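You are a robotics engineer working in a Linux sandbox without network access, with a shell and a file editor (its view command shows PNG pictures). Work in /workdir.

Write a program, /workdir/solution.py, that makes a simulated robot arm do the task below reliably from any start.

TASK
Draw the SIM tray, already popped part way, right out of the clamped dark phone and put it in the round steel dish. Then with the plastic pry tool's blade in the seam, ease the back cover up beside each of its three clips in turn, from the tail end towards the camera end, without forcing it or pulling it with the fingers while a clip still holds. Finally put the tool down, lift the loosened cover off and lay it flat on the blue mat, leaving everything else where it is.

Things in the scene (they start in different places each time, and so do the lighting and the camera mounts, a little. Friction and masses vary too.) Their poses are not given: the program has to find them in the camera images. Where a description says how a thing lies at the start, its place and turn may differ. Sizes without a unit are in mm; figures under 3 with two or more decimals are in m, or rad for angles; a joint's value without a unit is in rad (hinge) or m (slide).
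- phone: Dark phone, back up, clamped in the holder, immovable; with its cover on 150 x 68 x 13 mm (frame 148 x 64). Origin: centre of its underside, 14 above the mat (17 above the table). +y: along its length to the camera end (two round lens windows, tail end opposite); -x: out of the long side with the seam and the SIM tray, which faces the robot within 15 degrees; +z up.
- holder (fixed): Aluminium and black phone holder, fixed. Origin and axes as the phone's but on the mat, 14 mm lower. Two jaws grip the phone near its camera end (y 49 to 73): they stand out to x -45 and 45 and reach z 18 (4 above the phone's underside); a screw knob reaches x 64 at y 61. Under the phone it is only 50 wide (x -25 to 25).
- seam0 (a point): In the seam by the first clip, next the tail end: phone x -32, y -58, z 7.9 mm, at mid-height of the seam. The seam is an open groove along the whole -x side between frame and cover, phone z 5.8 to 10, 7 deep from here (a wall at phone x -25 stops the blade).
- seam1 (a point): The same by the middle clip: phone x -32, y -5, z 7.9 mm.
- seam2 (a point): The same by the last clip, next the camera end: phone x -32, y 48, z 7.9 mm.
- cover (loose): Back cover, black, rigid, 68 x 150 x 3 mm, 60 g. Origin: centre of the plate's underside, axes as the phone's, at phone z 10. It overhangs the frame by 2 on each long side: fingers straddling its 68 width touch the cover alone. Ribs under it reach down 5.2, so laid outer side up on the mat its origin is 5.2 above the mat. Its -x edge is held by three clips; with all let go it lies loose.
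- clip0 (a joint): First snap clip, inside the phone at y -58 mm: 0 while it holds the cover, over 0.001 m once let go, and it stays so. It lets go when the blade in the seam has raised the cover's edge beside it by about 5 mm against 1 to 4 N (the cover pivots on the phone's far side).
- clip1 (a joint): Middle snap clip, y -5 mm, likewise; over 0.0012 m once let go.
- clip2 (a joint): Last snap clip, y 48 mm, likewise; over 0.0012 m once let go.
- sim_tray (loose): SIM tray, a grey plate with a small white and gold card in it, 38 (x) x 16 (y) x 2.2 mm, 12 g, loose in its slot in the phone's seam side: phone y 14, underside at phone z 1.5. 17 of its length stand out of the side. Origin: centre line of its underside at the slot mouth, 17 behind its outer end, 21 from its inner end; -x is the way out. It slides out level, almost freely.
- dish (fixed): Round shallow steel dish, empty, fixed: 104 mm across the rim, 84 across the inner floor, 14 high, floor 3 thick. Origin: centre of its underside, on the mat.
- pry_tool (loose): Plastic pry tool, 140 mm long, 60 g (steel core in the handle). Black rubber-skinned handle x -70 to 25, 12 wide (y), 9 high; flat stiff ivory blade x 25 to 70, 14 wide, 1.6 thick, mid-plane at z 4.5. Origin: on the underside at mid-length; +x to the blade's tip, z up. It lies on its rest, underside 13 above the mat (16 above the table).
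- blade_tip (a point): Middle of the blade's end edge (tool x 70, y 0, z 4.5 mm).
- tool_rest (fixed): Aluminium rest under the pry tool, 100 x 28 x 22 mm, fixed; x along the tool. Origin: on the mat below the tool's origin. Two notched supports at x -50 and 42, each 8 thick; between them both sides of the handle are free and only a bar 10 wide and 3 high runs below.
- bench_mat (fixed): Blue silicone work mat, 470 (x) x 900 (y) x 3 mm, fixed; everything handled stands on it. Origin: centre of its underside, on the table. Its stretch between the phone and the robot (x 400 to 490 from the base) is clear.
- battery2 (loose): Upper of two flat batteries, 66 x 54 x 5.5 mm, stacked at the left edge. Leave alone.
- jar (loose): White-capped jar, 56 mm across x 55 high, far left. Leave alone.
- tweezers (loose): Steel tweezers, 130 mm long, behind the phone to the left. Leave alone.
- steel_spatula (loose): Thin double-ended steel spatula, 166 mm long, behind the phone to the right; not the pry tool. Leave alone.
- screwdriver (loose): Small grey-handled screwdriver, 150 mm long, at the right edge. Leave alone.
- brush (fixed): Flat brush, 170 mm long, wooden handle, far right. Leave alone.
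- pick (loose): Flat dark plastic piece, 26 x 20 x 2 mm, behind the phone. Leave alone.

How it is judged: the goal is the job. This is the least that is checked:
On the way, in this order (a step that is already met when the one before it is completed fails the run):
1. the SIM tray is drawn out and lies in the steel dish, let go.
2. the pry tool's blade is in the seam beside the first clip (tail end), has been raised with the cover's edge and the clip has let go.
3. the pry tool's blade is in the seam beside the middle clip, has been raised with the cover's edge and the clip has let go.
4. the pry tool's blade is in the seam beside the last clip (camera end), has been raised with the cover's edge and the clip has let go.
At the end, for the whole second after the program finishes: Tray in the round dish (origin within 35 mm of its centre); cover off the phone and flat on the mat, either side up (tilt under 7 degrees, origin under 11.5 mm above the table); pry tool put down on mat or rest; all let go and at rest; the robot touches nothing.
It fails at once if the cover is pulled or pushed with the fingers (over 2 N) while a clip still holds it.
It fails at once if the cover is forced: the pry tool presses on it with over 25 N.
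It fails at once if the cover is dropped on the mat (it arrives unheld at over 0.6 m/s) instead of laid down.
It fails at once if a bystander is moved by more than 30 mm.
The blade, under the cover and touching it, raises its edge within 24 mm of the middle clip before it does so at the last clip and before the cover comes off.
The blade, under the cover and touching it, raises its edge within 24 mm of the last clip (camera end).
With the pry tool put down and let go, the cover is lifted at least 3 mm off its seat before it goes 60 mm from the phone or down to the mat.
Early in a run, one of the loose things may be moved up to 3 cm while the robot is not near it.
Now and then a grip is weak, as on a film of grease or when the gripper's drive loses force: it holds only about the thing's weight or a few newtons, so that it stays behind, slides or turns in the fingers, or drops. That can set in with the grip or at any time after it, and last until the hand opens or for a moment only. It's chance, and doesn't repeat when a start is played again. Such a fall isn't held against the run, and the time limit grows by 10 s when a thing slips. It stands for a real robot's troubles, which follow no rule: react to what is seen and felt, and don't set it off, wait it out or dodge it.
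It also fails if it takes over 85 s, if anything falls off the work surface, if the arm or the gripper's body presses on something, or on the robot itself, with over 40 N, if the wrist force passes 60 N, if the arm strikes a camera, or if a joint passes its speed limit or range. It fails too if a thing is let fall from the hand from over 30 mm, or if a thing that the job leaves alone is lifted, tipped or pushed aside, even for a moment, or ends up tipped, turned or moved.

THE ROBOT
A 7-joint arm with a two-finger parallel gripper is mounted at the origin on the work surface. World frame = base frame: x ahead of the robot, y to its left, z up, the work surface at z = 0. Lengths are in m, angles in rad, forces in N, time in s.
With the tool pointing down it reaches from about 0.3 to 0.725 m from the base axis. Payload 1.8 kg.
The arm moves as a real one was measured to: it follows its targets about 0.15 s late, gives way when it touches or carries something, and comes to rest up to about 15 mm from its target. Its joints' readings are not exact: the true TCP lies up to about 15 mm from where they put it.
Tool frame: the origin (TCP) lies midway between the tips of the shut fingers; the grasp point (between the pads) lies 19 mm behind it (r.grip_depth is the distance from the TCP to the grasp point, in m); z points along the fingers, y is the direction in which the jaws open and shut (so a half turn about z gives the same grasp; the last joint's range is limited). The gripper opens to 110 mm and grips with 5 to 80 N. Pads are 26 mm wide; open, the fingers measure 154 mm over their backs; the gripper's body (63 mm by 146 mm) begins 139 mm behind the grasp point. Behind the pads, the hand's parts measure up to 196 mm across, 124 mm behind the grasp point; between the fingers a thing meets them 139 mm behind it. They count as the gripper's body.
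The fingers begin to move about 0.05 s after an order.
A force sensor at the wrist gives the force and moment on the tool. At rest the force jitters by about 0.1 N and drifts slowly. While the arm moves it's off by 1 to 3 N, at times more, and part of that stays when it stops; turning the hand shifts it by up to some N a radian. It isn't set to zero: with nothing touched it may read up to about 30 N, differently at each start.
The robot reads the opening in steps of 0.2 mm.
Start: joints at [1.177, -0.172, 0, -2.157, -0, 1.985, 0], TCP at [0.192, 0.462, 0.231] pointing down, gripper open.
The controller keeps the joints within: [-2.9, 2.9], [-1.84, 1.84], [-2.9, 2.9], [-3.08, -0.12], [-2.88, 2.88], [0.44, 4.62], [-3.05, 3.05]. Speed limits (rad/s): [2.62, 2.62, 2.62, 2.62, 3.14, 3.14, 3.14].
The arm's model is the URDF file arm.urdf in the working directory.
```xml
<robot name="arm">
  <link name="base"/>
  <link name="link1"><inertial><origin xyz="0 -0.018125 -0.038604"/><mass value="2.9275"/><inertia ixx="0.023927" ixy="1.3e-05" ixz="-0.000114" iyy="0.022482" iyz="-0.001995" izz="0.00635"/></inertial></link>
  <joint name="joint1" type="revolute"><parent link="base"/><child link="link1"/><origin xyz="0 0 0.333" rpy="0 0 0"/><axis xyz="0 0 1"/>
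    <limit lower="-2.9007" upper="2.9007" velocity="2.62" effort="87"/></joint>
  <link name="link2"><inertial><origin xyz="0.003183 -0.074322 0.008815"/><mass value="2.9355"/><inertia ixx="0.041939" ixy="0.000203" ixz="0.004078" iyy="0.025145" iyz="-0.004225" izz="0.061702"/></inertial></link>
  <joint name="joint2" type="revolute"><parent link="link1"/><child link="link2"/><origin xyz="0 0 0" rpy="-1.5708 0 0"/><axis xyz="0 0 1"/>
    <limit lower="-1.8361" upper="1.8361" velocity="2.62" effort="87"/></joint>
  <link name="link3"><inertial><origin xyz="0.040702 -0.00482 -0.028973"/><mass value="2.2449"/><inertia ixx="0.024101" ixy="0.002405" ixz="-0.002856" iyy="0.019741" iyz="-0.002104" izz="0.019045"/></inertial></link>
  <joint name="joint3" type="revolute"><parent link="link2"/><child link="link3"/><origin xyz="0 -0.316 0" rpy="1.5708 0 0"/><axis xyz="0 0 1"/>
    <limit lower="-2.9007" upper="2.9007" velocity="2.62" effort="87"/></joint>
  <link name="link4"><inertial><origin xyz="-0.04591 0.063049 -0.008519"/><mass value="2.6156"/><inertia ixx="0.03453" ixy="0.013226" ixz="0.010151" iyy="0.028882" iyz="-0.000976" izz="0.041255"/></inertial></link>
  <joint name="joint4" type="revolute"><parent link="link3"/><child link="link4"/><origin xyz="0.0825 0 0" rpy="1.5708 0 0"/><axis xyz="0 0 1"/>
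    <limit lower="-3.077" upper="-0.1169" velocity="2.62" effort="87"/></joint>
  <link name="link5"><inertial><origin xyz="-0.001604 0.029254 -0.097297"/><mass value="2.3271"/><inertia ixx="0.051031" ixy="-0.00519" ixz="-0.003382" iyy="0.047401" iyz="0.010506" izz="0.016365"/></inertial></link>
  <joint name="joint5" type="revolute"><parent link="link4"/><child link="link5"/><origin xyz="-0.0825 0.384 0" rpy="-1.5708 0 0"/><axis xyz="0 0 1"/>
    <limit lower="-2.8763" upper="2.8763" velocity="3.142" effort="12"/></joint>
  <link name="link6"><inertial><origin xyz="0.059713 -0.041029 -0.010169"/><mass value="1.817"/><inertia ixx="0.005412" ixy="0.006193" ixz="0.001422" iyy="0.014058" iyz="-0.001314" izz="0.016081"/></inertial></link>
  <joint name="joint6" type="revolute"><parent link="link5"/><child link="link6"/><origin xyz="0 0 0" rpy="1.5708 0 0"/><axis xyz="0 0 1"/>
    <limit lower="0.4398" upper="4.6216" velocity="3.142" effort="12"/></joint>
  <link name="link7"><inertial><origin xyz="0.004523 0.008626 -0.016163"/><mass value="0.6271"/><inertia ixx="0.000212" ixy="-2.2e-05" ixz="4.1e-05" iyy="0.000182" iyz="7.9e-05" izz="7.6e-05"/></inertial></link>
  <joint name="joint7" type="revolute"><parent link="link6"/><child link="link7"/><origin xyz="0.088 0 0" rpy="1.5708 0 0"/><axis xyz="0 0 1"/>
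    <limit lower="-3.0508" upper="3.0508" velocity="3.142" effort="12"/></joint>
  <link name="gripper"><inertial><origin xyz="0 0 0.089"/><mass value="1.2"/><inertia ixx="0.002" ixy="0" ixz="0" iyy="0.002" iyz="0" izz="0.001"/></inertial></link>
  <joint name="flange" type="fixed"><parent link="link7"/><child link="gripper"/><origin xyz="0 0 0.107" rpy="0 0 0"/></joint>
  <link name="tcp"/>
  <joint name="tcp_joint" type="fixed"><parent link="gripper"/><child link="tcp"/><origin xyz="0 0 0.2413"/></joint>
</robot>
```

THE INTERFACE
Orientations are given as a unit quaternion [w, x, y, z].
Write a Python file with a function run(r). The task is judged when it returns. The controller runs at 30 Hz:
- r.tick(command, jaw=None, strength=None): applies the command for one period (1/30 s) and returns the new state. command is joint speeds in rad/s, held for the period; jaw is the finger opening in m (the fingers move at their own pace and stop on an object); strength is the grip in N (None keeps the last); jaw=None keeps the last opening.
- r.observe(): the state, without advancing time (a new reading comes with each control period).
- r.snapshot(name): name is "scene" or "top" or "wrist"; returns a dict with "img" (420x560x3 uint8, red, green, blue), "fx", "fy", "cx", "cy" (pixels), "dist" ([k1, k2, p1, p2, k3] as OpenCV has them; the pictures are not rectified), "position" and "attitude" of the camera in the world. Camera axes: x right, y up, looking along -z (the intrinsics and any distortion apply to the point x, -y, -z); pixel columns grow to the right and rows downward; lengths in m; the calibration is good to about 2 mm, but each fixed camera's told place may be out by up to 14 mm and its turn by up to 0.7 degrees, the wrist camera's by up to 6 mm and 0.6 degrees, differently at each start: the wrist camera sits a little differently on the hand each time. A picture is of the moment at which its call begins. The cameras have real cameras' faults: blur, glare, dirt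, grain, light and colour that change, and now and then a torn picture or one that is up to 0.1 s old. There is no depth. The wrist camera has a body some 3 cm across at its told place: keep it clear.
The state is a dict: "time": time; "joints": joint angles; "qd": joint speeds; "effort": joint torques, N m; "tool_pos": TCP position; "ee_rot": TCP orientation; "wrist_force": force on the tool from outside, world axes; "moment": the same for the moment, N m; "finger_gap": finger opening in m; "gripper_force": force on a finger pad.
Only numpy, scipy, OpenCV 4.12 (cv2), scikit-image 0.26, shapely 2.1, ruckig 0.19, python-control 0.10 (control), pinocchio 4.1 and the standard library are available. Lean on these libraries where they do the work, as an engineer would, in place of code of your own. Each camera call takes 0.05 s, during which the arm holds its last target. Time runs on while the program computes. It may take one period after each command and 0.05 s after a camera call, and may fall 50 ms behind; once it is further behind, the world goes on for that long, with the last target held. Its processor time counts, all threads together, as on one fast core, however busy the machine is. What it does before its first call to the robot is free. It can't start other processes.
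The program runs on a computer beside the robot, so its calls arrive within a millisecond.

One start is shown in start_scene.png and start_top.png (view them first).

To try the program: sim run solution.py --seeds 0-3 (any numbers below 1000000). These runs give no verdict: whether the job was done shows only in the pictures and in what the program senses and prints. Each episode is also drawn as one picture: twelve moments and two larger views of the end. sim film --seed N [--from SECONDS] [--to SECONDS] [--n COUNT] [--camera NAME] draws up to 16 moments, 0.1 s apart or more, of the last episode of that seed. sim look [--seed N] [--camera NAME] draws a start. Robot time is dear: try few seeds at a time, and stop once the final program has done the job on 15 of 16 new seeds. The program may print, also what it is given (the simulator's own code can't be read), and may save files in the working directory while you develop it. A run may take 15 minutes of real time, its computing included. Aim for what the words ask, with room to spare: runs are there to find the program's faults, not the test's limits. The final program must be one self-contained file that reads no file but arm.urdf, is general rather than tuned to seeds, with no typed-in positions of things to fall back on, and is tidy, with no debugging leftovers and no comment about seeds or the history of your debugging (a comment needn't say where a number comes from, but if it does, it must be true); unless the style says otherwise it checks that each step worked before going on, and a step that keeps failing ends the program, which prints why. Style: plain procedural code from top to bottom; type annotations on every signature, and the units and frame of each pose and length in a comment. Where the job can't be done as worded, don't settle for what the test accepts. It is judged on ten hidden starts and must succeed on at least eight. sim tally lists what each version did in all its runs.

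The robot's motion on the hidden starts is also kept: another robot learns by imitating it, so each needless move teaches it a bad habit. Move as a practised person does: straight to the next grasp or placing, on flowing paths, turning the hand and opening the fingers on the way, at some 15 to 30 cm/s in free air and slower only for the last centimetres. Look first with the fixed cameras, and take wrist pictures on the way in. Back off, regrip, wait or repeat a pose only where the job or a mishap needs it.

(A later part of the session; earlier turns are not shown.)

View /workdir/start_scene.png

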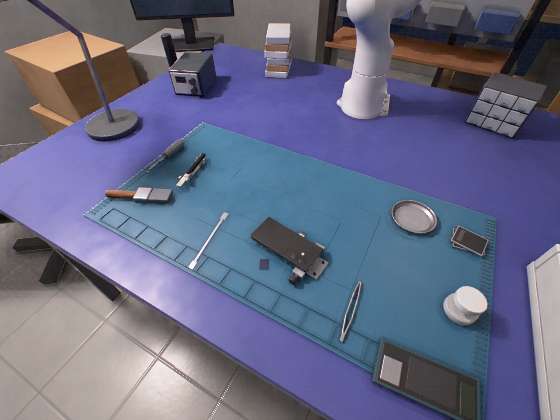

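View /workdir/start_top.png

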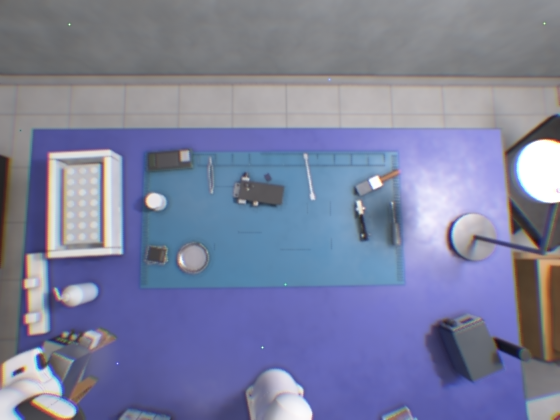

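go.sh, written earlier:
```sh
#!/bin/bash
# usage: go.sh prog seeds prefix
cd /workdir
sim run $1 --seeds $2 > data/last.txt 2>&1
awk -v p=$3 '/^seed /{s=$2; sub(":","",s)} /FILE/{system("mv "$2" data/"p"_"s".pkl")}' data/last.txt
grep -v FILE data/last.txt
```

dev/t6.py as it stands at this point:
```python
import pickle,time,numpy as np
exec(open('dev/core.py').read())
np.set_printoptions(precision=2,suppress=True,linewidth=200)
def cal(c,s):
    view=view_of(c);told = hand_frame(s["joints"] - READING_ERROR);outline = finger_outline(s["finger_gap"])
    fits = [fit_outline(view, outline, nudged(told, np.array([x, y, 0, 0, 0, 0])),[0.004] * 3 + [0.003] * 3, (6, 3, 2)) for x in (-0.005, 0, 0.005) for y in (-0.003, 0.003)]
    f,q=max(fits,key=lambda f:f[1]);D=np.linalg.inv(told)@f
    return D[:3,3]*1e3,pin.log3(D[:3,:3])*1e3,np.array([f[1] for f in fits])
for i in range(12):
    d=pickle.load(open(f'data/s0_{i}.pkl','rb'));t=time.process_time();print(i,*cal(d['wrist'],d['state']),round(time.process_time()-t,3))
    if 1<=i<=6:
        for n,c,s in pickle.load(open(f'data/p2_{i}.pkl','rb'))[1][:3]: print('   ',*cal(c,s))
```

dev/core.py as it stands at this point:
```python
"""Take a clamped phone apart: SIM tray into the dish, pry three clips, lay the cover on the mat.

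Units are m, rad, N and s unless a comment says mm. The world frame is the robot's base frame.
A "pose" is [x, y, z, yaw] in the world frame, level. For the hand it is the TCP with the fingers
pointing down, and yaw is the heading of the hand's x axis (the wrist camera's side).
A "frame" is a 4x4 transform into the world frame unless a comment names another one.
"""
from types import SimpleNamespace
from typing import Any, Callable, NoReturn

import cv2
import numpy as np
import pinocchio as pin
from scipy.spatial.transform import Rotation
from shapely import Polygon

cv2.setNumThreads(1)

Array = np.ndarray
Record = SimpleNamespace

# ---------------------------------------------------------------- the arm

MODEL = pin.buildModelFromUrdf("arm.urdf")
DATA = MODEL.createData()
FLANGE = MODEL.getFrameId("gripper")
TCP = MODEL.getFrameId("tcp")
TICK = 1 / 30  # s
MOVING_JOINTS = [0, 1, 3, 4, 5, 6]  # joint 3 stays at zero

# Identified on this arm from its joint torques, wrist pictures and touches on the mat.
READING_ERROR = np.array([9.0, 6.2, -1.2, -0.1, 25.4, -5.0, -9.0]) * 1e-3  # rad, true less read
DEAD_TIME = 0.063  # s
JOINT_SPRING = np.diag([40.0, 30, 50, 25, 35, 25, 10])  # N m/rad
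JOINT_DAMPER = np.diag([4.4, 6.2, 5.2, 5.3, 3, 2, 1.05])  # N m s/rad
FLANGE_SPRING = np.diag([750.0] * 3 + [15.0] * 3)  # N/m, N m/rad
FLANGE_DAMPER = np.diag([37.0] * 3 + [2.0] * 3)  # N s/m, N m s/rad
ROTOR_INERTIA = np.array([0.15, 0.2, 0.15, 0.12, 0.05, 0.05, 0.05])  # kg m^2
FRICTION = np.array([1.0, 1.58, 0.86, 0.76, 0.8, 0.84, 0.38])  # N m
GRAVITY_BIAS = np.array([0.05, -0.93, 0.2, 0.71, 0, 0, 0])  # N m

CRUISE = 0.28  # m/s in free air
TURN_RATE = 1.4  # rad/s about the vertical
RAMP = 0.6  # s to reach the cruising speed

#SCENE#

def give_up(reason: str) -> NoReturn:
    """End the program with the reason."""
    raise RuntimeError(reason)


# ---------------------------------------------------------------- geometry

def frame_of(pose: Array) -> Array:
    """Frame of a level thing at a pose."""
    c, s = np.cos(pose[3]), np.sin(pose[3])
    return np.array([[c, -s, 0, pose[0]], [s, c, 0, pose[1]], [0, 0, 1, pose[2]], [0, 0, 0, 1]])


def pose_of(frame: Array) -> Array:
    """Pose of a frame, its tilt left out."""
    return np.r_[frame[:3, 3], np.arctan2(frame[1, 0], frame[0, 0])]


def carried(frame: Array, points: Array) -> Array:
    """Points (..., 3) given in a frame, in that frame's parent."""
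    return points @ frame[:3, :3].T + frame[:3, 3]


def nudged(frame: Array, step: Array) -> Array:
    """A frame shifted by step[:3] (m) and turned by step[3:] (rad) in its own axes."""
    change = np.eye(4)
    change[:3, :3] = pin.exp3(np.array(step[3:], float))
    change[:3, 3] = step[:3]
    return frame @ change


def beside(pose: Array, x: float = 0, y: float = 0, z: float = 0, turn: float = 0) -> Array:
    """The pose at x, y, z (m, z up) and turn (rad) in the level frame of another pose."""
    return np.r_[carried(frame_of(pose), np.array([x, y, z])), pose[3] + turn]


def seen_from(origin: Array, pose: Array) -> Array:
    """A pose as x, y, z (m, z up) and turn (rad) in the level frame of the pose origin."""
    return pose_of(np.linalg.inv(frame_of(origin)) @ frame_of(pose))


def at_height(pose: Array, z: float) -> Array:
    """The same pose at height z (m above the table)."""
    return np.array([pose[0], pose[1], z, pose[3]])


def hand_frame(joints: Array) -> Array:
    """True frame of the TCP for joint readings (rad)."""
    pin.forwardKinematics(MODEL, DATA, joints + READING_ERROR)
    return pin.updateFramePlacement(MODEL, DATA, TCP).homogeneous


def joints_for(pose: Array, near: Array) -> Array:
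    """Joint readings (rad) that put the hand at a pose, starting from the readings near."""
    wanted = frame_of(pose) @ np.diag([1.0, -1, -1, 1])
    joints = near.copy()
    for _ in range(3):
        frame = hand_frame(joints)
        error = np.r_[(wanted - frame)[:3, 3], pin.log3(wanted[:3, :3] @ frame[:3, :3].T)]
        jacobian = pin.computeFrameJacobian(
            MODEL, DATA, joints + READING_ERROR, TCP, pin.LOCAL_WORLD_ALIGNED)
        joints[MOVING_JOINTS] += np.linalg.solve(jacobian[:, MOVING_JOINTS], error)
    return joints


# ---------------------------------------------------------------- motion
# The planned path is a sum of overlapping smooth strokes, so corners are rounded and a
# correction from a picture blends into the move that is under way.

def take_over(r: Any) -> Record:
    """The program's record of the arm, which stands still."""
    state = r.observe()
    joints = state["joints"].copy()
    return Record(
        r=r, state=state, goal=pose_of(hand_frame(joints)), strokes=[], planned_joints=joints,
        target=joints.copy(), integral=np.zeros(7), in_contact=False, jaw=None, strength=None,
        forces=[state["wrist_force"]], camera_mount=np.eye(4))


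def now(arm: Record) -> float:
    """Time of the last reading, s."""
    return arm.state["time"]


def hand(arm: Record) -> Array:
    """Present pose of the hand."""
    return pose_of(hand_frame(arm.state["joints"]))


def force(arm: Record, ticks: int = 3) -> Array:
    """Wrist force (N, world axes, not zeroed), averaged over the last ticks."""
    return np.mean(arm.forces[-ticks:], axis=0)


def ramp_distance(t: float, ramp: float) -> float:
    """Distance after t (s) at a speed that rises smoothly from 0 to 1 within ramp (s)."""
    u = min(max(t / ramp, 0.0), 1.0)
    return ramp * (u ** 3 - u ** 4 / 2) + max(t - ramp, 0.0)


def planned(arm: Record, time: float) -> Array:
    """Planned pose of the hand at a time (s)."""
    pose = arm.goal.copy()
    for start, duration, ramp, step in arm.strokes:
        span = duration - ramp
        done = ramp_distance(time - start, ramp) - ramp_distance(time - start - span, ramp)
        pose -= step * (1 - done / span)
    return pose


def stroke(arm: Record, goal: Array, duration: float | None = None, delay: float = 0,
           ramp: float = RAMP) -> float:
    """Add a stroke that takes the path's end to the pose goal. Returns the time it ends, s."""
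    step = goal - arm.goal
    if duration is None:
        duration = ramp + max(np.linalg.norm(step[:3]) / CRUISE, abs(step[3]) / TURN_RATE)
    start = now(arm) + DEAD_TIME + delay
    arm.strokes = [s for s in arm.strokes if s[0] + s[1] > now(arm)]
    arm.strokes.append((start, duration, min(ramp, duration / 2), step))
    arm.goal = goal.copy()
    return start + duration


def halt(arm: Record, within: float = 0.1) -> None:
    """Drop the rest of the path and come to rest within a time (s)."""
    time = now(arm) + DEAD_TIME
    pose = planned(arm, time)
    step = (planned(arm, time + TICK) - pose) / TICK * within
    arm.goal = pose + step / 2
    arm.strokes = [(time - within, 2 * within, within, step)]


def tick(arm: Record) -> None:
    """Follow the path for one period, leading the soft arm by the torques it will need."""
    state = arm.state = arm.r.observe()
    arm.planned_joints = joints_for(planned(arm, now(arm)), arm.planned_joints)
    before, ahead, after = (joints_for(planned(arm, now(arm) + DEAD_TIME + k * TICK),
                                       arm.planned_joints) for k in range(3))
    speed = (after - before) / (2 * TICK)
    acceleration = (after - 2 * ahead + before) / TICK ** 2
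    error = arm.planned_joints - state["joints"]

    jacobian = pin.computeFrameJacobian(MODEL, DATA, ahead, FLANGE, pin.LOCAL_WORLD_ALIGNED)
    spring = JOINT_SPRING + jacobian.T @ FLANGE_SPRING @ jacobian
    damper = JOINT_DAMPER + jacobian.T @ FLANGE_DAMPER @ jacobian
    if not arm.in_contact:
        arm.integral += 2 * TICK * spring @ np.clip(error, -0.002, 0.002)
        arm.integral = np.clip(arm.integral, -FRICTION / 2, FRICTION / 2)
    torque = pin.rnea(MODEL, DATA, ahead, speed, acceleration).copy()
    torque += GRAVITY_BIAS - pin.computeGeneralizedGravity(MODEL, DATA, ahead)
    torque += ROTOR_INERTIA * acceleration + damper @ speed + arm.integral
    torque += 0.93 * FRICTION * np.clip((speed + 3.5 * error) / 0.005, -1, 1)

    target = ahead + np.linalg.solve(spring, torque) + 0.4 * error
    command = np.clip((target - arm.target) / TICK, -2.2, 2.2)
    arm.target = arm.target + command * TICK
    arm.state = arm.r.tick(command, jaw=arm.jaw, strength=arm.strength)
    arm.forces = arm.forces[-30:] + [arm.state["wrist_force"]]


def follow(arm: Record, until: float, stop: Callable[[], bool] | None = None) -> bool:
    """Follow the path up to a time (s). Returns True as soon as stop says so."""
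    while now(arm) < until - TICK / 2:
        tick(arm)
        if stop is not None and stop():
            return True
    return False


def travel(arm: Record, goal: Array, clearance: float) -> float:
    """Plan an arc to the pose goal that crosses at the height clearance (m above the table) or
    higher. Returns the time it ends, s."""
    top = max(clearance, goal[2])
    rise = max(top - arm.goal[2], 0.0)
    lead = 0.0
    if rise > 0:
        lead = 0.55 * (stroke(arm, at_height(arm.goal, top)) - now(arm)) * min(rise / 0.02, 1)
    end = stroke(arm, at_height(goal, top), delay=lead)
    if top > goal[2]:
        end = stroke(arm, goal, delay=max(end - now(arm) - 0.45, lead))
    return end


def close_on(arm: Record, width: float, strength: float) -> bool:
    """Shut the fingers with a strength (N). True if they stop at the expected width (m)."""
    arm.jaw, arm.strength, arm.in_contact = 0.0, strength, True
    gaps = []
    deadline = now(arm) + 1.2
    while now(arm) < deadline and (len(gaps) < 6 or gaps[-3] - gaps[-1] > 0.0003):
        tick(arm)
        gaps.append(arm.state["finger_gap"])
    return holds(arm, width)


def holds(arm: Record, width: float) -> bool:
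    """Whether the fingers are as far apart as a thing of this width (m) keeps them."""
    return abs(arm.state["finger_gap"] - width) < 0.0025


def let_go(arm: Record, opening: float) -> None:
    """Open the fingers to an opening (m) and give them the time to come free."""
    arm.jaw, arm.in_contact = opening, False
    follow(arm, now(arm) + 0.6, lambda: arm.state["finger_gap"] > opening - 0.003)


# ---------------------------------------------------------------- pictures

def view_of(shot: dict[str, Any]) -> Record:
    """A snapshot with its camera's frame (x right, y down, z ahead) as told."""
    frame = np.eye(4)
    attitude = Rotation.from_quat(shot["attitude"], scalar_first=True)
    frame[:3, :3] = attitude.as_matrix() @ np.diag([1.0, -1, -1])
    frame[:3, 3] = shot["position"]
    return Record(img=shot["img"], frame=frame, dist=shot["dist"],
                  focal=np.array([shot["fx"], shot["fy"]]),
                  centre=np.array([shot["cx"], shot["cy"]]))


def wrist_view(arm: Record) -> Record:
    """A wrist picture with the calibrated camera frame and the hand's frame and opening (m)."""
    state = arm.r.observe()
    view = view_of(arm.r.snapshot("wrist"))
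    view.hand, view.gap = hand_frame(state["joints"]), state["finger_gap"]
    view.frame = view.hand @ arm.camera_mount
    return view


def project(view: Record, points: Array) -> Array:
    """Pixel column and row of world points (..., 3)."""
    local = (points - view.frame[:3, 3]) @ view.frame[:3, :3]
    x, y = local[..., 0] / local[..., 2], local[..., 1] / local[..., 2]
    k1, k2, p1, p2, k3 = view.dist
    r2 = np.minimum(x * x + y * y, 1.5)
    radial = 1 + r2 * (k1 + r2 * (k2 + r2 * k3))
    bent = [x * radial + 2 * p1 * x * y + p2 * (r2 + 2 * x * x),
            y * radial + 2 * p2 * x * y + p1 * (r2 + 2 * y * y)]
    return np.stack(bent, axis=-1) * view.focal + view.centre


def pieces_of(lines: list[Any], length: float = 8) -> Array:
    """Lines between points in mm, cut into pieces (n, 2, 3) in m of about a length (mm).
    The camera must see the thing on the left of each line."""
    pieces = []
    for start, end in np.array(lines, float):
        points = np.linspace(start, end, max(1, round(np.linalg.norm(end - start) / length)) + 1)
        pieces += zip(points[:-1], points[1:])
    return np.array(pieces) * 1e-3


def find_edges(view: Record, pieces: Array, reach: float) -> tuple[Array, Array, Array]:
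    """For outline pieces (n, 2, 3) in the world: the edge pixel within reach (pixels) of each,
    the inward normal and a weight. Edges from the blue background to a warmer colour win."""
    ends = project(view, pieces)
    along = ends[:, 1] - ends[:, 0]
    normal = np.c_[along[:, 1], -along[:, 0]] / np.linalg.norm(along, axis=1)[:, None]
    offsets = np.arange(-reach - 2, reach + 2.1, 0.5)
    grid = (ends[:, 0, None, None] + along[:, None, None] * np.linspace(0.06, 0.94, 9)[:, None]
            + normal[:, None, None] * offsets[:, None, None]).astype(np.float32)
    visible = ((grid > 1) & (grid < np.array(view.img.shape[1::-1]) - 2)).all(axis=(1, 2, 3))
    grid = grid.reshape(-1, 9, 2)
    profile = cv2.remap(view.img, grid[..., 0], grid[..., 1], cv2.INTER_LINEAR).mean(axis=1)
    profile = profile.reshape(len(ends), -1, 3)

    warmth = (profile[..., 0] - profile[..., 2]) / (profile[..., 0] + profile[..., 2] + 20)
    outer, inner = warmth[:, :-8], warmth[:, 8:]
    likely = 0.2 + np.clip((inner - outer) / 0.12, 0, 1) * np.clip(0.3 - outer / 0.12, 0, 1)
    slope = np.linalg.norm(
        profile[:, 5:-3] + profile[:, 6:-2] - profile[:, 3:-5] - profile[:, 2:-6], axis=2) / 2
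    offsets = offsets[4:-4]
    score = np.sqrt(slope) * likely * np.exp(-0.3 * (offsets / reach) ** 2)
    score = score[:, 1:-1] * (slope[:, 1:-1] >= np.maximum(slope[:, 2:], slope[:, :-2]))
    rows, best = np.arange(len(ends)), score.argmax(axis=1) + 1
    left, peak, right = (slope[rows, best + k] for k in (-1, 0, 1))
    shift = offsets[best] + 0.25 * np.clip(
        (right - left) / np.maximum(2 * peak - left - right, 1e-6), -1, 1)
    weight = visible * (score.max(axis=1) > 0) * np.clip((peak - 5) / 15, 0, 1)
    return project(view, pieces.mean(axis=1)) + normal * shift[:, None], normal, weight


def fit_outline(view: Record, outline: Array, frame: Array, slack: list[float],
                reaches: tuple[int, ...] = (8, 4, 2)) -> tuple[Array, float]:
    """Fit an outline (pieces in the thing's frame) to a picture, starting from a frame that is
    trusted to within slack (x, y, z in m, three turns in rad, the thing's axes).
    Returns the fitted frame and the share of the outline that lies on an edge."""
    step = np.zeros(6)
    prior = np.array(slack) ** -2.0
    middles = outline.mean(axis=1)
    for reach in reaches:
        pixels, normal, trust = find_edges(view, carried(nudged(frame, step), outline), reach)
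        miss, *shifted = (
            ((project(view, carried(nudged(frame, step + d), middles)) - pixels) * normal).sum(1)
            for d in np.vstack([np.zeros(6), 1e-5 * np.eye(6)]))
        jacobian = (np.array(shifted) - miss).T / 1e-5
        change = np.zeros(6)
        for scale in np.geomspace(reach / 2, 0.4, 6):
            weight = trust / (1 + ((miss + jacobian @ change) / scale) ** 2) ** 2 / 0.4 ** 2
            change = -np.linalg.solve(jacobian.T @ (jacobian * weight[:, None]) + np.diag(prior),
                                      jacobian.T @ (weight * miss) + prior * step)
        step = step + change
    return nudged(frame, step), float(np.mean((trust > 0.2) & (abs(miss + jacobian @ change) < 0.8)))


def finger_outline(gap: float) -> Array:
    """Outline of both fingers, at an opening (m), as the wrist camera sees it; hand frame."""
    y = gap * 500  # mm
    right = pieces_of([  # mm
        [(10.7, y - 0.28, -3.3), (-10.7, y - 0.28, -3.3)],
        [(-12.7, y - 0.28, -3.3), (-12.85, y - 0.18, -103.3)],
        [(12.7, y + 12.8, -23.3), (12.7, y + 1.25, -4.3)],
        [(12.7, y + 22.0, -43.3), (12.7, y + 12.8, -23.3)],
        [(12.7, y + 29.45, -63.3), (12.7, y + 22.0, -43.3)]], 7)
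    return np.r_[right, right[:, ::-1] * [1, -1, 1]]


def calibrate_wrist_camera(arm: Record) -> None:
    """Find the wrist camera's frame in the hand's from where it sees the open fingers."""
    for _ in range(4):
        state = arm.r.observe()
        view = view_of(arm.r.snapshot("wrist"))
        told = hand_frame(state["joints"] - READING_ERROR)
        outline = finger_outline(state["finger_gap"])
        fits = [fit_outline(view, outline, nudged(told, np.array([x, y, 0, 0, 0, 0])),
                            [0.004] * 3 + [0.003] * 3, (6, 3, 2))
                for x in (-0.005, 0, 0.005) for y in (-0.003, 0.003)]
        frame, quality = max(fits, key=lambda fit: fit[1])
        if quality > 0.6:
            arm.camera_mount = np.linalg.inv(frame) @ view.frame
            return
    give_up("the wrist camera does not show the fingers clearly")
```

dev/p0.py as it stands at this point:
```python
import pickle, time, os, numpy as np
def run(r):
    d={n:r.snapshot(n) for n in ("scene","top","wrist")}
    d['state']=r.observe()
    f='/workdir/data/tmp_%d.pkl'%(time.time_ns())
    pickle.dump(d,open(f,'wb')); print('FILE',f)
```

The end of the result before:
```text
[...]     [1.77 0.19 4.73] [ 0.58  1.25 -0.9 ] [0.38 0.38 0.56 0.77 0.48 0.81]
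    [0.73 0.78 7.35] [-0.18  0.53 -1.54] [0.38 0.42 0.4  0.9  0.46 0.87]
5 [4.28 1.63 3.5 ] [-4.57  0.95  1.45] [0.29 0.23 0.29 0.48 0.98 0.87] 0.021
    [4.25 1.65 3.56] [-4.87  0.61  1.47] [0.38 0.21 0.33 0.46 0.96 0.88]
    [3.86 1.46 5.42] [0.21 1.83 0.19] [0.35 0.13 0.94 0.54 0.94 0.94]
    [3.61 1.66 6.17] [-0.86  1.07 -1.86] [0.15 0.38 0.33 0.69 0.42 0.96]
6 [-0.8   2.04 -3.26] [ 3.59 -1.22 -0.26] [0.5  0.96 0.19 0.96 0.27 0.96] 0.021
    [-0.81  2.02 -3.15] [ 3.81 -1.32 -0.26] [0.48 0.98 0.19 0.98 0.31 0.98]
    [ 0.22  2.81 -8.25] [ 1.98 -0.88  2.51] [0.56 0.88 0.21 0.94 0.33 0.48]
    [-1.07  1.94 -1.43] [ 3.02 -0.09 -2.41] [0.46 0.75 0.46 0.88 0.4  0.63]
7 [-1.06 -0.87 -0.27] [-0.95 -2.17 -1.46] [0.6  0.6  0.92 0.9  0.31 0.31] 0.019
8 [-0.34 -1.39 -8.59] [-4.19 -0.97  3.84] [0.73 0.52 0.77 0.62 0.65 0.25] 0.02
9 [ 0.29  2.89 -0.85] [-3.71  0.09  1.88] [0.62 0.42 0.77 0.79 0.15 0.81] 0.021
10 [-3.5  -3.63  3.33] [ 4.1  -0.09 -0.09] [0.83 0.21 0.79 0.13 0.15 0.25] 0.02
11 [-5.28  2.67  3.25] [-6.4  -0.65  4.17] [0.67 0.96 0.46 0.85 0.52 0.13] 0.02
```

```bash
cd /workdir; python - <<'E'
import pickle,cv2,numpy as np
a=[pickle.load(open(f'data/s0_{i}.pkl','rb'))['wrist']['img'] for i in (8,1)]+[pickle.load(open('data/p2_6.pkl','rb'))[1][1][1]['img']]
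cv2.imwrite('pics/a.png',np.vstack([cv2.resize(i[225:335,130:450],None,fx=5,fy=5,interpolation=cv2.INTER_CUBIC) for i in a])[...,::-1])
E
```

View /workdir/pics/a.png

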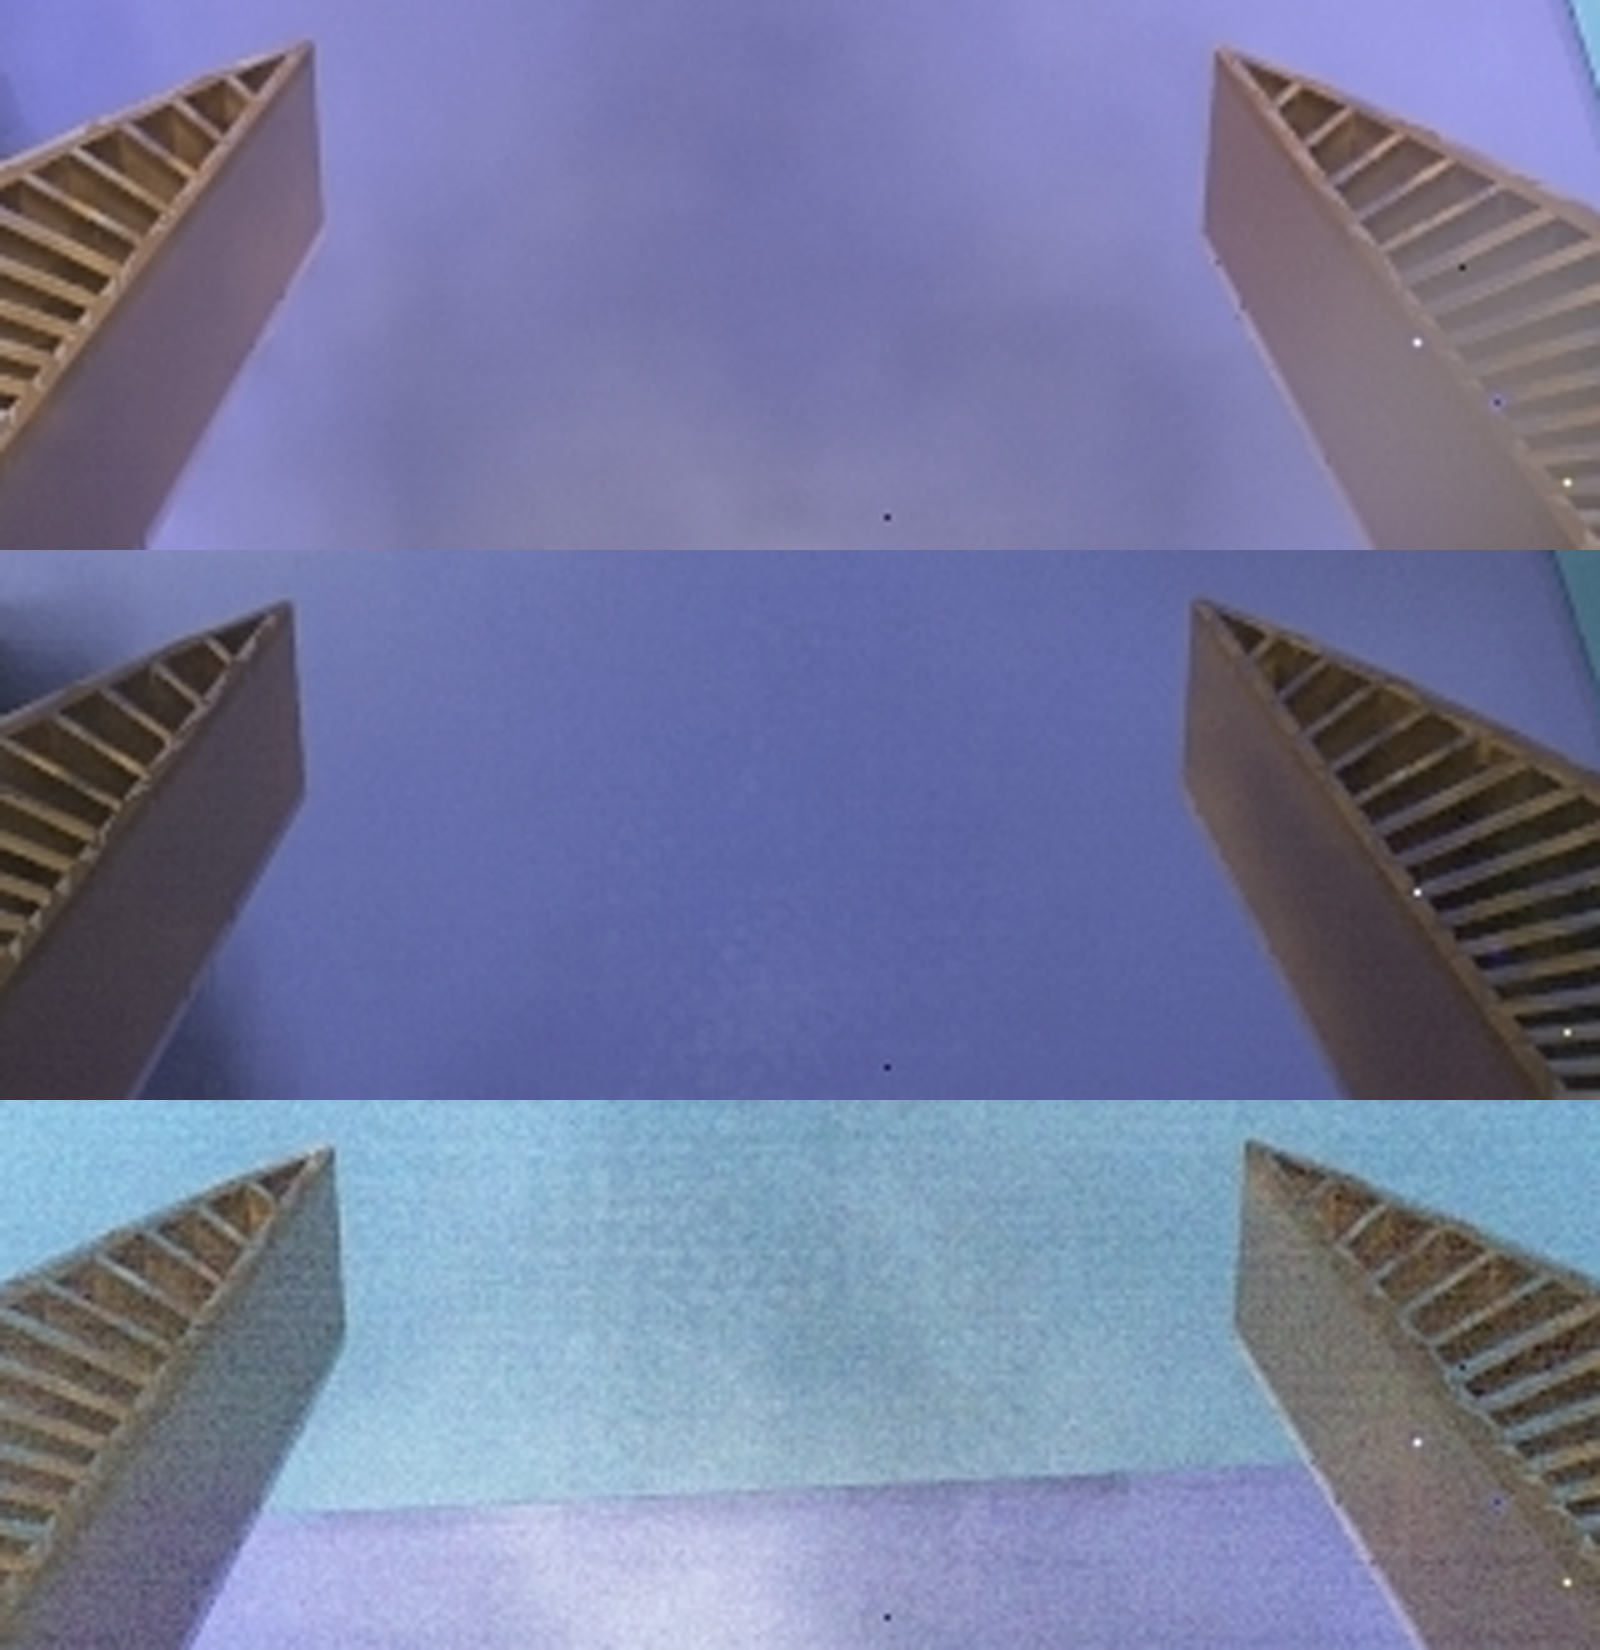

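```bash
cd /workdir; python - <<'E'
s=open('dev/core.py').read()
a=s.index('    right = pieces_of([  # mm');b=s.index('    return np.r_[right')
s=s[:a]+'''    tip = pieces_of([[(10.7, y - 0.28, -3.3), (-10.7, y - 0.28, -3.3)]], 2.7)  # mm
    back = pieces_of([[(-12.7, y - 0.28, -3.3), (-12.8, y - 0.22, -63.3)]], 20)
    front = pieces_of([[(12.7, y + 12.8, -23.3), (12.7, y + 1.25, -4.3)],
                       [(12.7, y + 22.0, -43.3), (12.7, y + 12.8, -23.3)],
                       [(12.7, y + 29.45, -63.3), (12.7, y + 22.0, -43.3)]], 6)
    right = np.r_[tip, back, front]
'''+s[b:]
s=s.replace("[0.004] * 3 + [0.003] * 3","[0.004] * 3 + [0.002] * 3")
s+='''

def plan_view(view: Record, centre: Array, half: tuple[float, float], cell: float) -> Record:
    """A picture laid out on the level plane through centre (x, y, z in the world), half (m) to
    either side in x (rows) and y (columns), with cells of a size (m). Its maps say how much
    lighter (-1 to 1) and how much greyer (0 to 1) than the mat around it each cell is."""
    xs, ys = (c + cell * np.arange(-round(h / cell), round(h / cell) + 1)
              for c, h in zip(centre, half))
    points = np.stack(np.broadcast_arrays(xs[:, None], ys, centre[2]), axis=-1)
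    pixels = project(view, points).astype(np.float32)
    clear = np.ones(view.img.shape[:2], np.uint8)
    if hasattr(view, "hand"):
        for side in (-1, 1):
            corners = np.array([(x, side * (view.gap / 2 + y), z) for x in (-0.014, 0.014)
                                for y, z in ((0, 0), (0.025, -0.04), (0.06, -0.125), (0, -0.125))])
            hull = cv2.convexHull(project(view, carried(view.hand, corners)).astype(np.int32))
            cv2.fillConvexPoly(clear, hull, 0)
    seen = cv2.remap(clear, pixels, None, cv2.INTER_NEAREST) > 0
    img = cv2.remap(cv2.GaussianBlur(view.img, (0, 0), 0.8), pixels, None, cv2.INTER_LINEAR)
    if seen.any():
        img[~seen] = np.median(img[seen][::7], axis=0)
    small = cv2.resize(img, None, fx=cell / 0.006, fy=cell / 0.006, interpolation=cv2.INTER_AREA)
    mat = cv2.resize(cv2.medianBlur(small, 31), img.shape[1::-1]).astype(np.float32)
    img = img.astype(np.float32)
    level, mat_level = (img[..., 1] + img[..., 2]) / 2, (mat[..., 1] + mat[..., 2]) / 2
    tint, mat_tint = (level - img[..., 0]) / (level + 10), (mat_level - mat[..., 0]) / (mat_level + 10)
    light = (level - mat_level) / (0.35 * np.minimum(mat_level, 265 - mat_level) + 8)
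    grey = 1.15 - 1.3 * tint / np.maximum(mat_tint, 0.05)
    return Record(points=points, cell=cell, img=img, light=np.clip(light, -1, 1) * seen,
                  grey=np.where(seen, np.clip(grey, 0, 1), np.float32(0.5)))


def stencil(parts: list[Any], cell: float) -> Array:
    """Weights for the light and the grey map, in cells of a size (m), for a thing at yaw 0."""
    half = int(max(np.linalg.norm(shape.exterior.coords, axis=1).max()
                   for shape, _, _ in parts) * 1e-3 / cell) + 1
    steps = (np.arange(6 * half + 3) - 3 * half - 1) * cell * 1e3 / 3  # mm
    weights = np.zeros((2 * half + 1, 2 * half + 1, 2), np.float32)
    for shape, light, grey in parts:
        inside = contains_xy(shape, steps[:, None], steps).astype(np.float32)
        inside = cv2.resize(inside, weights.shape[:2], interpolation=cv2.INTER_AREA)
        weights += inside[..., None] / inside.sum() * np.float32([light, grey])
    return weights


def match(plan: Record, parts: list[Any], yaws: Array) -> tuple[Array, Array]:
    """For each cell of a plan view: how well a thing there matches, and at which yaw (rad)."""
    weights = stencil(parts, plan.cell)
    middle = len(weights) // 2
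    scores = []
    for yaw in yaws:
        turn = cv2.getRotationMatrix2D((middle, middle), float(np.degrees(yaw)), 1)
        turned = cv2.warpAffine(weights, turn, weights.shape[:2])
        scores.append(cv2.filter2D(plan.light, -1, turned[..., 0])
                      + cv2.filter2D(plan.grey, -1, turned[..., 1]))
    return np.max(scores, axis=0), yaws[np.argmax(scores, axis=0)]


def best_near(plan: Record, score: Array, yaw: Array, place: Array,
              radius: float) -> tuple[Array, float]:
    """Pose and score of the best match within a radius (m) of a place (x, y in the world)."""
    near = np.linalg.norm(plan.points[..., :2] - place[:2], axis=-1) <= radius
    cell = np.unravel_index(np.where(near, score, -9).argmax(), score.shape)
    return np.r_[plan.points[cell], yaw[cell]], float(score[cell])


def survey(plans: list[Record], thing: Record) -> tuple[Array, list[Array]]:
    """Pose of a thing from the fixed cameras' plan views together, and from each of them."""
    matches = [match(plan, thing.parts, thing.yaws) for plan in plans]
    points = plans[0].points
    leeway = cv2.getStructuringElement(cv2.MORPH_ELLIPSE, (13, 13))  # the cameras disagree
    total = sum(cv2.dilate(score, leeway) for score, _ in matches)
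    total *= np.linalg.norm(points[..., :2], axis=-1) < REACH + 0.035
    place = points[np.unravel_index(total.argmax(), total.shape)]
    poses, scores = zip(*(best_near(plan, *m, place, 0.036) for plan, m in zip(plans, matches)))
    if max(scores) < 0.3:
        give_up(f"the fixed cameras do not show the {thing.name}")
    pose = np.average(poses, axis=0, weights=np.clip(scores, 0.01, None) ** 2)
    return at_height(pose, thing.z), list(poses)


def locate(view: Record, thing: Record, guess: Array, radius: float,
           turn: float) -> tuple[Array, float]:
    """Rough pose and match score of a thing in a wrist picture, within a radius (m) and a
    turn (rad) of the pose guess."""
    half = radius + thing.size
    plan = plan_view(view, beside(guess, z=thing.top), (half, half), thing.cell)
    step = 2.5 * thing.cell / thing.size
    yaws = guess[3] + step * np.arange(-round(turn / step), round(turn / step) + 1)
    pose, score = best_near(plan, *match(plan, thing.parts, yaws), guess, radius)
    return at_height(pose, guess[2]), score


def measure(view: Record, thing: Record, guess: Array) -> tuple[Array, float]:
    """Exact pose of a level thing near the pose guess, and the share of its outline found."""
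    frame, quality = fit_outline(view, thing.outline, frame_of(guess),
                                 [0.004, 0.004, 0.005, 0.005, 0.005, 0.06])
    return pose_of(frame), quality
'''
s=s.replace("from shapely import Polygon","from shapely import Point, box, contains_xy")
open('dev/core.py','w').write(s)
E
python dev/t6.py | cut -c1-60
cat > dev/scene.py <<'E'
# ---------------------------------------------------------------- the things
# Each thing has: z, the height of its origin where it starts, top, the height of its face above
# the origin, and size, its radius with some mat around it (all m); parts, the areas (mm, its own
# frame) that are lighter and greyer than the mat, with a weight for each of the two.

REACH = 0.725  # m from the base axis
MAT_Z = 0.003  # m above the table


def ring(shape: Any, width: float) -> Any:
    """The band of a width (mm) around a shape."""
    return shape.buffer(width, join_style="mitre") - shape


def pieces_of(lines: list[Any], length: float = 8) -> Array:
    """Lines between points in mm, cut into pieces (n, 2, 3) in m of about a length (mm).
    The camera must see the thing on the left of each line."""
    pieces = []
    for start, end in np.array(lines, float):
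        points = np.linspace(start, end, max(1, round(np.linalg.norm(end - start) / length)) + 1)
        pieces += zip(points[:-1], points[1:])
    return np.array(pieces) * 1e-3


def rim_of(shape: Any, z: float, length: float = 8) -> Array:
    """Outline pieces (m) of a box (mm) at a height z (mm)."""
    corners = [(x, y, z) for x, y in shape.exterior.coords]
    return pieces_of(list(zip(corners[:-1], corners[1:])), length)


PLATE, HOLDER_FOOT = box(-34, -75, 34, 75), box(-25, 75, 25, 93)  # mm, phone frame
HANDLE, BLADE = box(-70, -6, 25, 6), box(25, -7, 70, 7)  # mm, tool frame
DISH_DISC = Point(0, 0).buffer(52)  # mm

PHONE = Record(
    name="phone", z=0.017, top=0.013, size=0.11, cell=0.002, yaws=np.radians(np.arange(-24, 25, 8)),
    parts=[(PLATE, -0.25, 0.8), (ring(PLATE, 12) & box(-50, -90, 50, 45), 0.1, -0.8),
           (HOLDER_FOOT, 0.15, 0)],
    outline=rim_of(PLATE, 13))
TOOL = Record(
    name="pry tool", z=0.016, top=0.006, size=0.085, cell=0.002,
    yaws=np.radians(np.arange(-56, 57, 8)),
    parts=[(HANDLE, -0.52, 0.12), (ring(HANDLE, 8), 0.4, -0.12),
           (BLADE, 0.27, 0.08), (ring(BLADE, 8), -0.15, -0.08)],
    outline=np.r_[
        pieces_of([[(46, -7, 5.3), (70, -7, 5.3)], [(70, 7, 5.3), (46, 7, 5.3)]], 5),
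        pieces_of([[(-66, -6, 7), (12, -6, 7)], [(12, 6, 7), (-66, 6, 7)]], 10),
        pieces_of([[(70, -6, 5.3), (70, 6, 5.3)], [(-70, 4, 8), (-70, -4, 8)]], 2.5)])
DISH = Record(
    name="dish", z=0.003, top=0.014, size=0.07, cell=0.002, yaws=np.zeros(1),
    parts=[(ring(Point(0, 0).buffer(25), 25), 0, 1), (ring(DISH_DISC.buffer(2), 14), 0, -1)])

E
python - <<'E'
s=open('/workdir/dev/core.py').read()
a=s.index('def pieces_of');b=s.index('def find_edges');open('/workdir/dev/core.py','w').write(s[:a]+s[b:])
E
cat > dev/task.py <<'E'


def home_in(arm, thing, pose, grip, hover):
    end = travel(arm, at_height(beside(pose, *grip), 0.075), 0.06)
    follow(arm, end - 0.3)
    view = wrist_view(arm)
    rough, score = locate(view, thing, pose, 0.05, 0.15)
    found, quality = measure(view, thing, rough)
    print(thing.name, 'A', found * 1e3, score, quality, 'survey', pose * 1e3)
    pose = at_height(found, thing.z)
    end = stroke(arm, at_height(beside(pose, *grip), hover), 0.7)
    follow(arm, end - 0.2)
    found, quality = measure(wrist_view(arm), thing, pose)
    print(thing.name, 'B', found * 1e3, quality)
    return at_height(found, thing.z)


def run(r):
    np.set_printoptions(precision=1, suppress=True)
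    arm = take_over(r)
    plans = [plan_view(view_of(r.snapshot(n)), np.array([0.54, 0, 0.022]), (0.24, 0.46), 0.004) for n in ("top", "scene")]
    phone, _ = survey(plans, PHONE)
    tool, _ = survey(plans, TOOL)
    dish, _ = survey(plans, DISH)
    calibrate_wrist_camera(arm)
    arm.state = r.observe()
    arm.jaw = 0.034
    grip = (-0.0495, 0.014, -0.002)
    phone = home_in(arm, PHONE, phone, grip, 0.045)
    follow(arm, stroke(arm, beside(phone, *grip), 0.8))
    wrist_view(arm)
    print('tray', close_on(arm, 0.016, 15), arm.state['finger_gap'], now(arm))
    follow(arm, stroke(arm, beside(arm.goal, x=-0.04), 1.0) - 0.2)
    arm.in_contact = False
    wrist_view(arm)
    dish[3] = phone[3]
    end = travel(arm, at_height(beside(dish, x=-0.01), 0.05), 0.05)
    follow(arm, end - 0.3)
    d, score = locate(wrist_view(arm), DISH, dish, 0.04, 0)
    print('dish', d * 1e3, score, dish * 1e3)
    follow(arm, stroke(arm, at_height(beside(d, x=-0.01), 0.008), 1.0))
    let_go(arm, 0.024)
    wrist_view(arm)
    follow(arm, stroke(arm, at_height(arm.goal, 0.06)) - 0.45)
    arm.jaw = 0.04
    wrist_view(arm)
    grip = (-0.008, 0, 0.0)
    tool = home_in(arm, TOOL, tool, grip, 0.045)
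    follow(arm, stroke(arm, beside(tool, *grip), 0.8))
    print('tool', close_on(arm, 0.012, 60), arm.state['finger_gap'], now(arm))
    v = wrist_view(arm)
    f, q = measure(v, TOOL, tool)
    print('in hand', seen_from(pose_of(v.hand), f) * 1e3, q)
    inhand = seen_from(pose_of(v.hand), at_height(f, TOOL.z))
    picked = arm.goal.copy()
    arm.in_contact = False
    def hand_for(x, y, z):
        t = beside(phone, x - 0.07, y, z - 0.0045)
        return beside(t, *seen_from(inhand, np.zeros(4)))
    end = travel(arm, hand_for(-0.046, -0.058, 0.03), 0.05)
    follow(arm, end - 0.3)
    end = stroke(arm, hand_for(-0.042, -0.058, 0.0079), 0.8)
    follow(arm, end - 0.2)
    v = wrist_view(arm)
    f, q = measure(v, PHONE, phone)
    print('phone', f * 1e3, q)
    phone = at_height(f, PHONE.z)
    f, q = measure(v, TOOL, beside(pose_of(v.hand), *inhand))
    print('in hand', seen_from(pose_of(v.hand), f) * 1e3, q)
    follow(arm, end)
    for y in (-0.058, -0.005, 0.048):
        f0 = force(arm, 5)
        if follow(arm, stroke(arm, hand_for(-0.028, y, 0.0079), 1.0) + 0.2, lambda: np.linalg.norm(force(arm, 2) - f0) > 6):
            print('blocked', seen_from(phone, beside(beside(hand(arm), *inhand), 0.07, 0, 0.0045)) * 1e3)
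            return
        print('lift', now(arm))
        wrist_view(arm)
        f0 = force(arm, 5)
        if follow(arm, stroke(arm, hand_for(-0.028, y, 0.0165), 2.0, ramp=0.2), lambda: np.linalg.norm(force(arm, 2) - f0) > 10):
            halt(arm)
        wrist_view(arm)
        follow(arm, stroke(arm, hand_for(-0.028, y, 0.0079), 1.0, ramp=0.2) + 0.2)
    follow(arm, stroke(arm, hand_for(-0.046, y, 0.0079), 0.6) - 0.1)
    wrist_view(arm)
    follow(arm, travel(arm, beside(picked, z=0.015), 0.05) - 0.3)
    follow(arm, stroke(arm, picked, 0.8))
    let_go(arm, 0.03)
    follow(arm, stroke(arm, at_height(arm.goal, 0.06)) - 0.45)
    wrist_view(arm)
    r.phone = phone
E
cat > dev/wrap.py <<'E'


# ---- development wrapper
import pickle as _pk, time as _tm, traceback as _tb
_run = run
class _R:
    def __init__(s, r): s.r=r; s.log=[]; s.pics=[]; s.grip_depth=r.grip_depth; s.hook=None
    def observe(s): return s.r.observe()
    def tick(s,c,jaw=None,strength=None):
        if 'FAULT' in globals(): jaw,strength=FAULT(s,jaw,strength)
        st=s.r.tick(c,jaw=jaw,strength=strength); s.log.append((np.array(c),jaw,st)); return st
    def snapshot(s,n):
        st=s.r.observe(); d=s.r.snapshot(n); s.pics.append((n,d,st)); return d
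def run(r):
    w=_R(r); np.set_printoptions(precision=1,suppress=True,linewidth=160)
    try: _run(w)
    except Exception: print(_tb.format_exc())
    f='/workdir/data/tmp_%d.pkl'%_tm.time_ns(); _pk.dump((w.log,w.pics,getattr(w,'phone',None)),open(f,'wb')); print('FILE',f)
E
cat > dev/build.sh <<'E'
cd /workdir
python - "$@" <<'P'
import sys
s=open('dev/core.py').read().replace('#SCENE#\n',open('dev/scene.py').read())+open('dev/task.py').read()
open('dev/built.py','w').write(s)
open('dev/try.py','w').write(s+open('dev/wrap.py').read()+''.join(open(f).read() for f in sys.argv[1:]))
P
E
bash dev/build.sh; dev/go.sh dev/try.py 2-3 r
```

```text
0 [-3.39  1.48 -0.49] [ 2.53  1.13 -4.26] [0.48 0.91 0.26 0.
1 [-2.66 -3.74 -0.01] [ 0.43 -0.2  -1.57] [0.85 0.28 0.85 0.
    [-2.63 -3.73 -0.06] [ 0.43  0.02 -1.7 ] [0.83 0.28 0.83 
    [-2.73 -3.77  0.06] [ 1.52  1.42 -3.48] [0.93 0.26 0.93 
    [-2.63 -3.77  0.17] [ 1.88  1.01 -2.24] [0.91 0.26 0.91 
2 [-4.35  1.62  1.82] [-3.47  2.68  3.66] [1.   1.   0.76 0.
    [-4.36  1.63  1.88] [-3.47  2.66  3.71] [1.   1.   0.76 
    [-4.66  1.63  1.69] [-2.3   2.31  3.18] [0.85 0.93 0.35 
    [-4.59  1.61  1.48] [-1.17  1.94 -0.2 ] [0.35 0.93 0.37 
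3 [ 0.18  0.23 -1.29] [ 2.7   0.63 -4.35] [0.63 0.72 0.89 0.
    [ 0.19  0.22 -1.29] [ 2.74  0.79 -4.31] [0.7  0.7  0.89 
    [ 0.11  0.14 -1.39] [ 1.84  0.73 -1.2 ] [0.74 0.63 0.85 
    [ 0.17  0.21 -0.84] [ 2.5   1.39 -2.39] [0.41 0.59 0.87 
4 [0.91 0.36 5.62] [ 1.98 -0.73 -4.19] [0.46 0.35 0.54 0.91 
    [0.93 0.36 5.64] [ 2.06 -0.33 -4.52] [0.35 0.35 0.57 0.9
    [ 2.1   1.67 -0.33] [-0.42  1.55 -1.06] [0.39 0.37 0.48 
    [2.28 0.2  1.32] [ 2.7  -0.03 -3.37] [0.48 0.41 0.52 0.6
5 [4.33 1.85 3.61] [-1.72  2.11  3.12] [0.24 0.43 0.22 0.63 
    [4.34 1.85 3.6 ] [-1.65  2.1   3.1 ] [0.26 0.46 0.2  0.6
    [4.23 1.79 3.68] [-1.33  2.76  1.71] [0.17 0.37 0.22 0.6
    [4.27 1.86 3.46] [-0.43  2.08 -0.48] [0.35 0.52 0.33 0.5
6 [-0.69  2.   -3.46] [ 1.58 -0.19 -1.33] [0.37 0.67 0.37 0.
    [-0.71  1.98 -3.37] [ 1.69 -0.4  -1.31] [0.26 0.65 0.28 
    [-0.75  2.02 -3.59] [ 1.6  -0.48 -2.86] [0.46 0.54 0.33 
    [-0.46  2.07 -3.47] [ 2.1   1.31 -1.79] [0.41 0.8  0.41 
7 [-1.04 -0.92 -0.23] [ 0.84 -0.84 -1.04] [0.7  0.48 0.91 0.
8 [-2.22 -1.18 -0.37] [-1.51  1.42  2.78] [0.83 0.39 0.83 0.
9 [ 0.23  2.99 -0.5 ] [-1.43  2.05  2.42] [0.26 0.63 0.87 0.
10 [-3.68 -3.77  3.82] [ 0.65 -0.24 -0.79] [0.87 0.35 0.87 0
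11 [-5.18  2.81  3.04] [-4.97 -0.77  5.52] [0.74 0.89 0.28 0
seed 2: ran (34.88 s, 0.15 s of it while the program computed)
  peaks (forces smoothed over 0.04 s; joint_speed as a share of its limit): {'wrist_N': 2.09, 'joint_speed': 0.34}
  printed:
    phone A [ 569.    78.3   16.1 -202.8] 0.9792768955230713 0.7777777777777778 survey [ 573.1   79.4   17.  -139.6]
    phone B [ 568.9   78.5   16.4 -202.9] 0.8888888888888888
    tray False 0.011594 4.2167
    dish [ 468.  -294.9    3.  -202.9] 0.5653522610664368 [ 472.  -282.9    3.  -202.9]
    pry tool A [568.  291.4  15.8 238.1] 0.7204839587211609 0.6470588235294118 survey [573.2 292.   16.  279.3]
    pry tool B [567.8 291.9  15.9 235.9] 0.9117647058823529
    tool False 0.008789 13.2833
    in hand [ 8.1 -0.3  0.2  1.9] 0.7352941176470589
    phone [ 568.9   79.1   15.4 -205. ] 0.5185185185185185
    in hand [ 8.2 -0.2  0.   0.9] 0.7352941176470589
    lift 17.4167
    lift 21.9833
    lift 26.55
seed 3: ran (34.16 s, 0.16 s of it while the program computed)
  peaks (forces smoothed over 0.04 s; joint_speed as a share of its limit): {'wrist_N': 2.06, 'joint_speed': 0.24}
  printed:
    phone A [565.8  62.2  15.5  48.7] 0.9581198692321777 0.9074074074074074 survey [565.8  53.3  17.    0. ]
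    phone B [565.8  62.4  16.2  49.5] 0.9074074074074074
    tray False 0.011594 4.2917
    dish [ 410.6 -257.1    3.    49.5] 0.6546921730041504 [ 412.6 -259.1    3.    49.5]
    pry tool A [503.8 228.6  17.  -16.3] 0.6814459562301636 0.5 survey [506.3 223.   16.    0. ]
    pry tool B [503.8 230.7  16.7 -58.9] 0.9411764705882353
    tool False 0.008789 12.825
    in hand [ 8.1 -0.4  0.6  0.4] 0.7058823529411765
    phone [566.9  62.6  16.5  44.8] 0.5740740740740741
    in hand [ 8.2 -0.6  0.8  6.1] 0.7352941176470589
    lift 16.825
    lift 21.3917
    lift 25.9583
seed 2 drawn, picture: /workdir/pics/film_23_2.png
seed 3 drawn, picture: /workdir/pics/film_23_3.png
2 run
```

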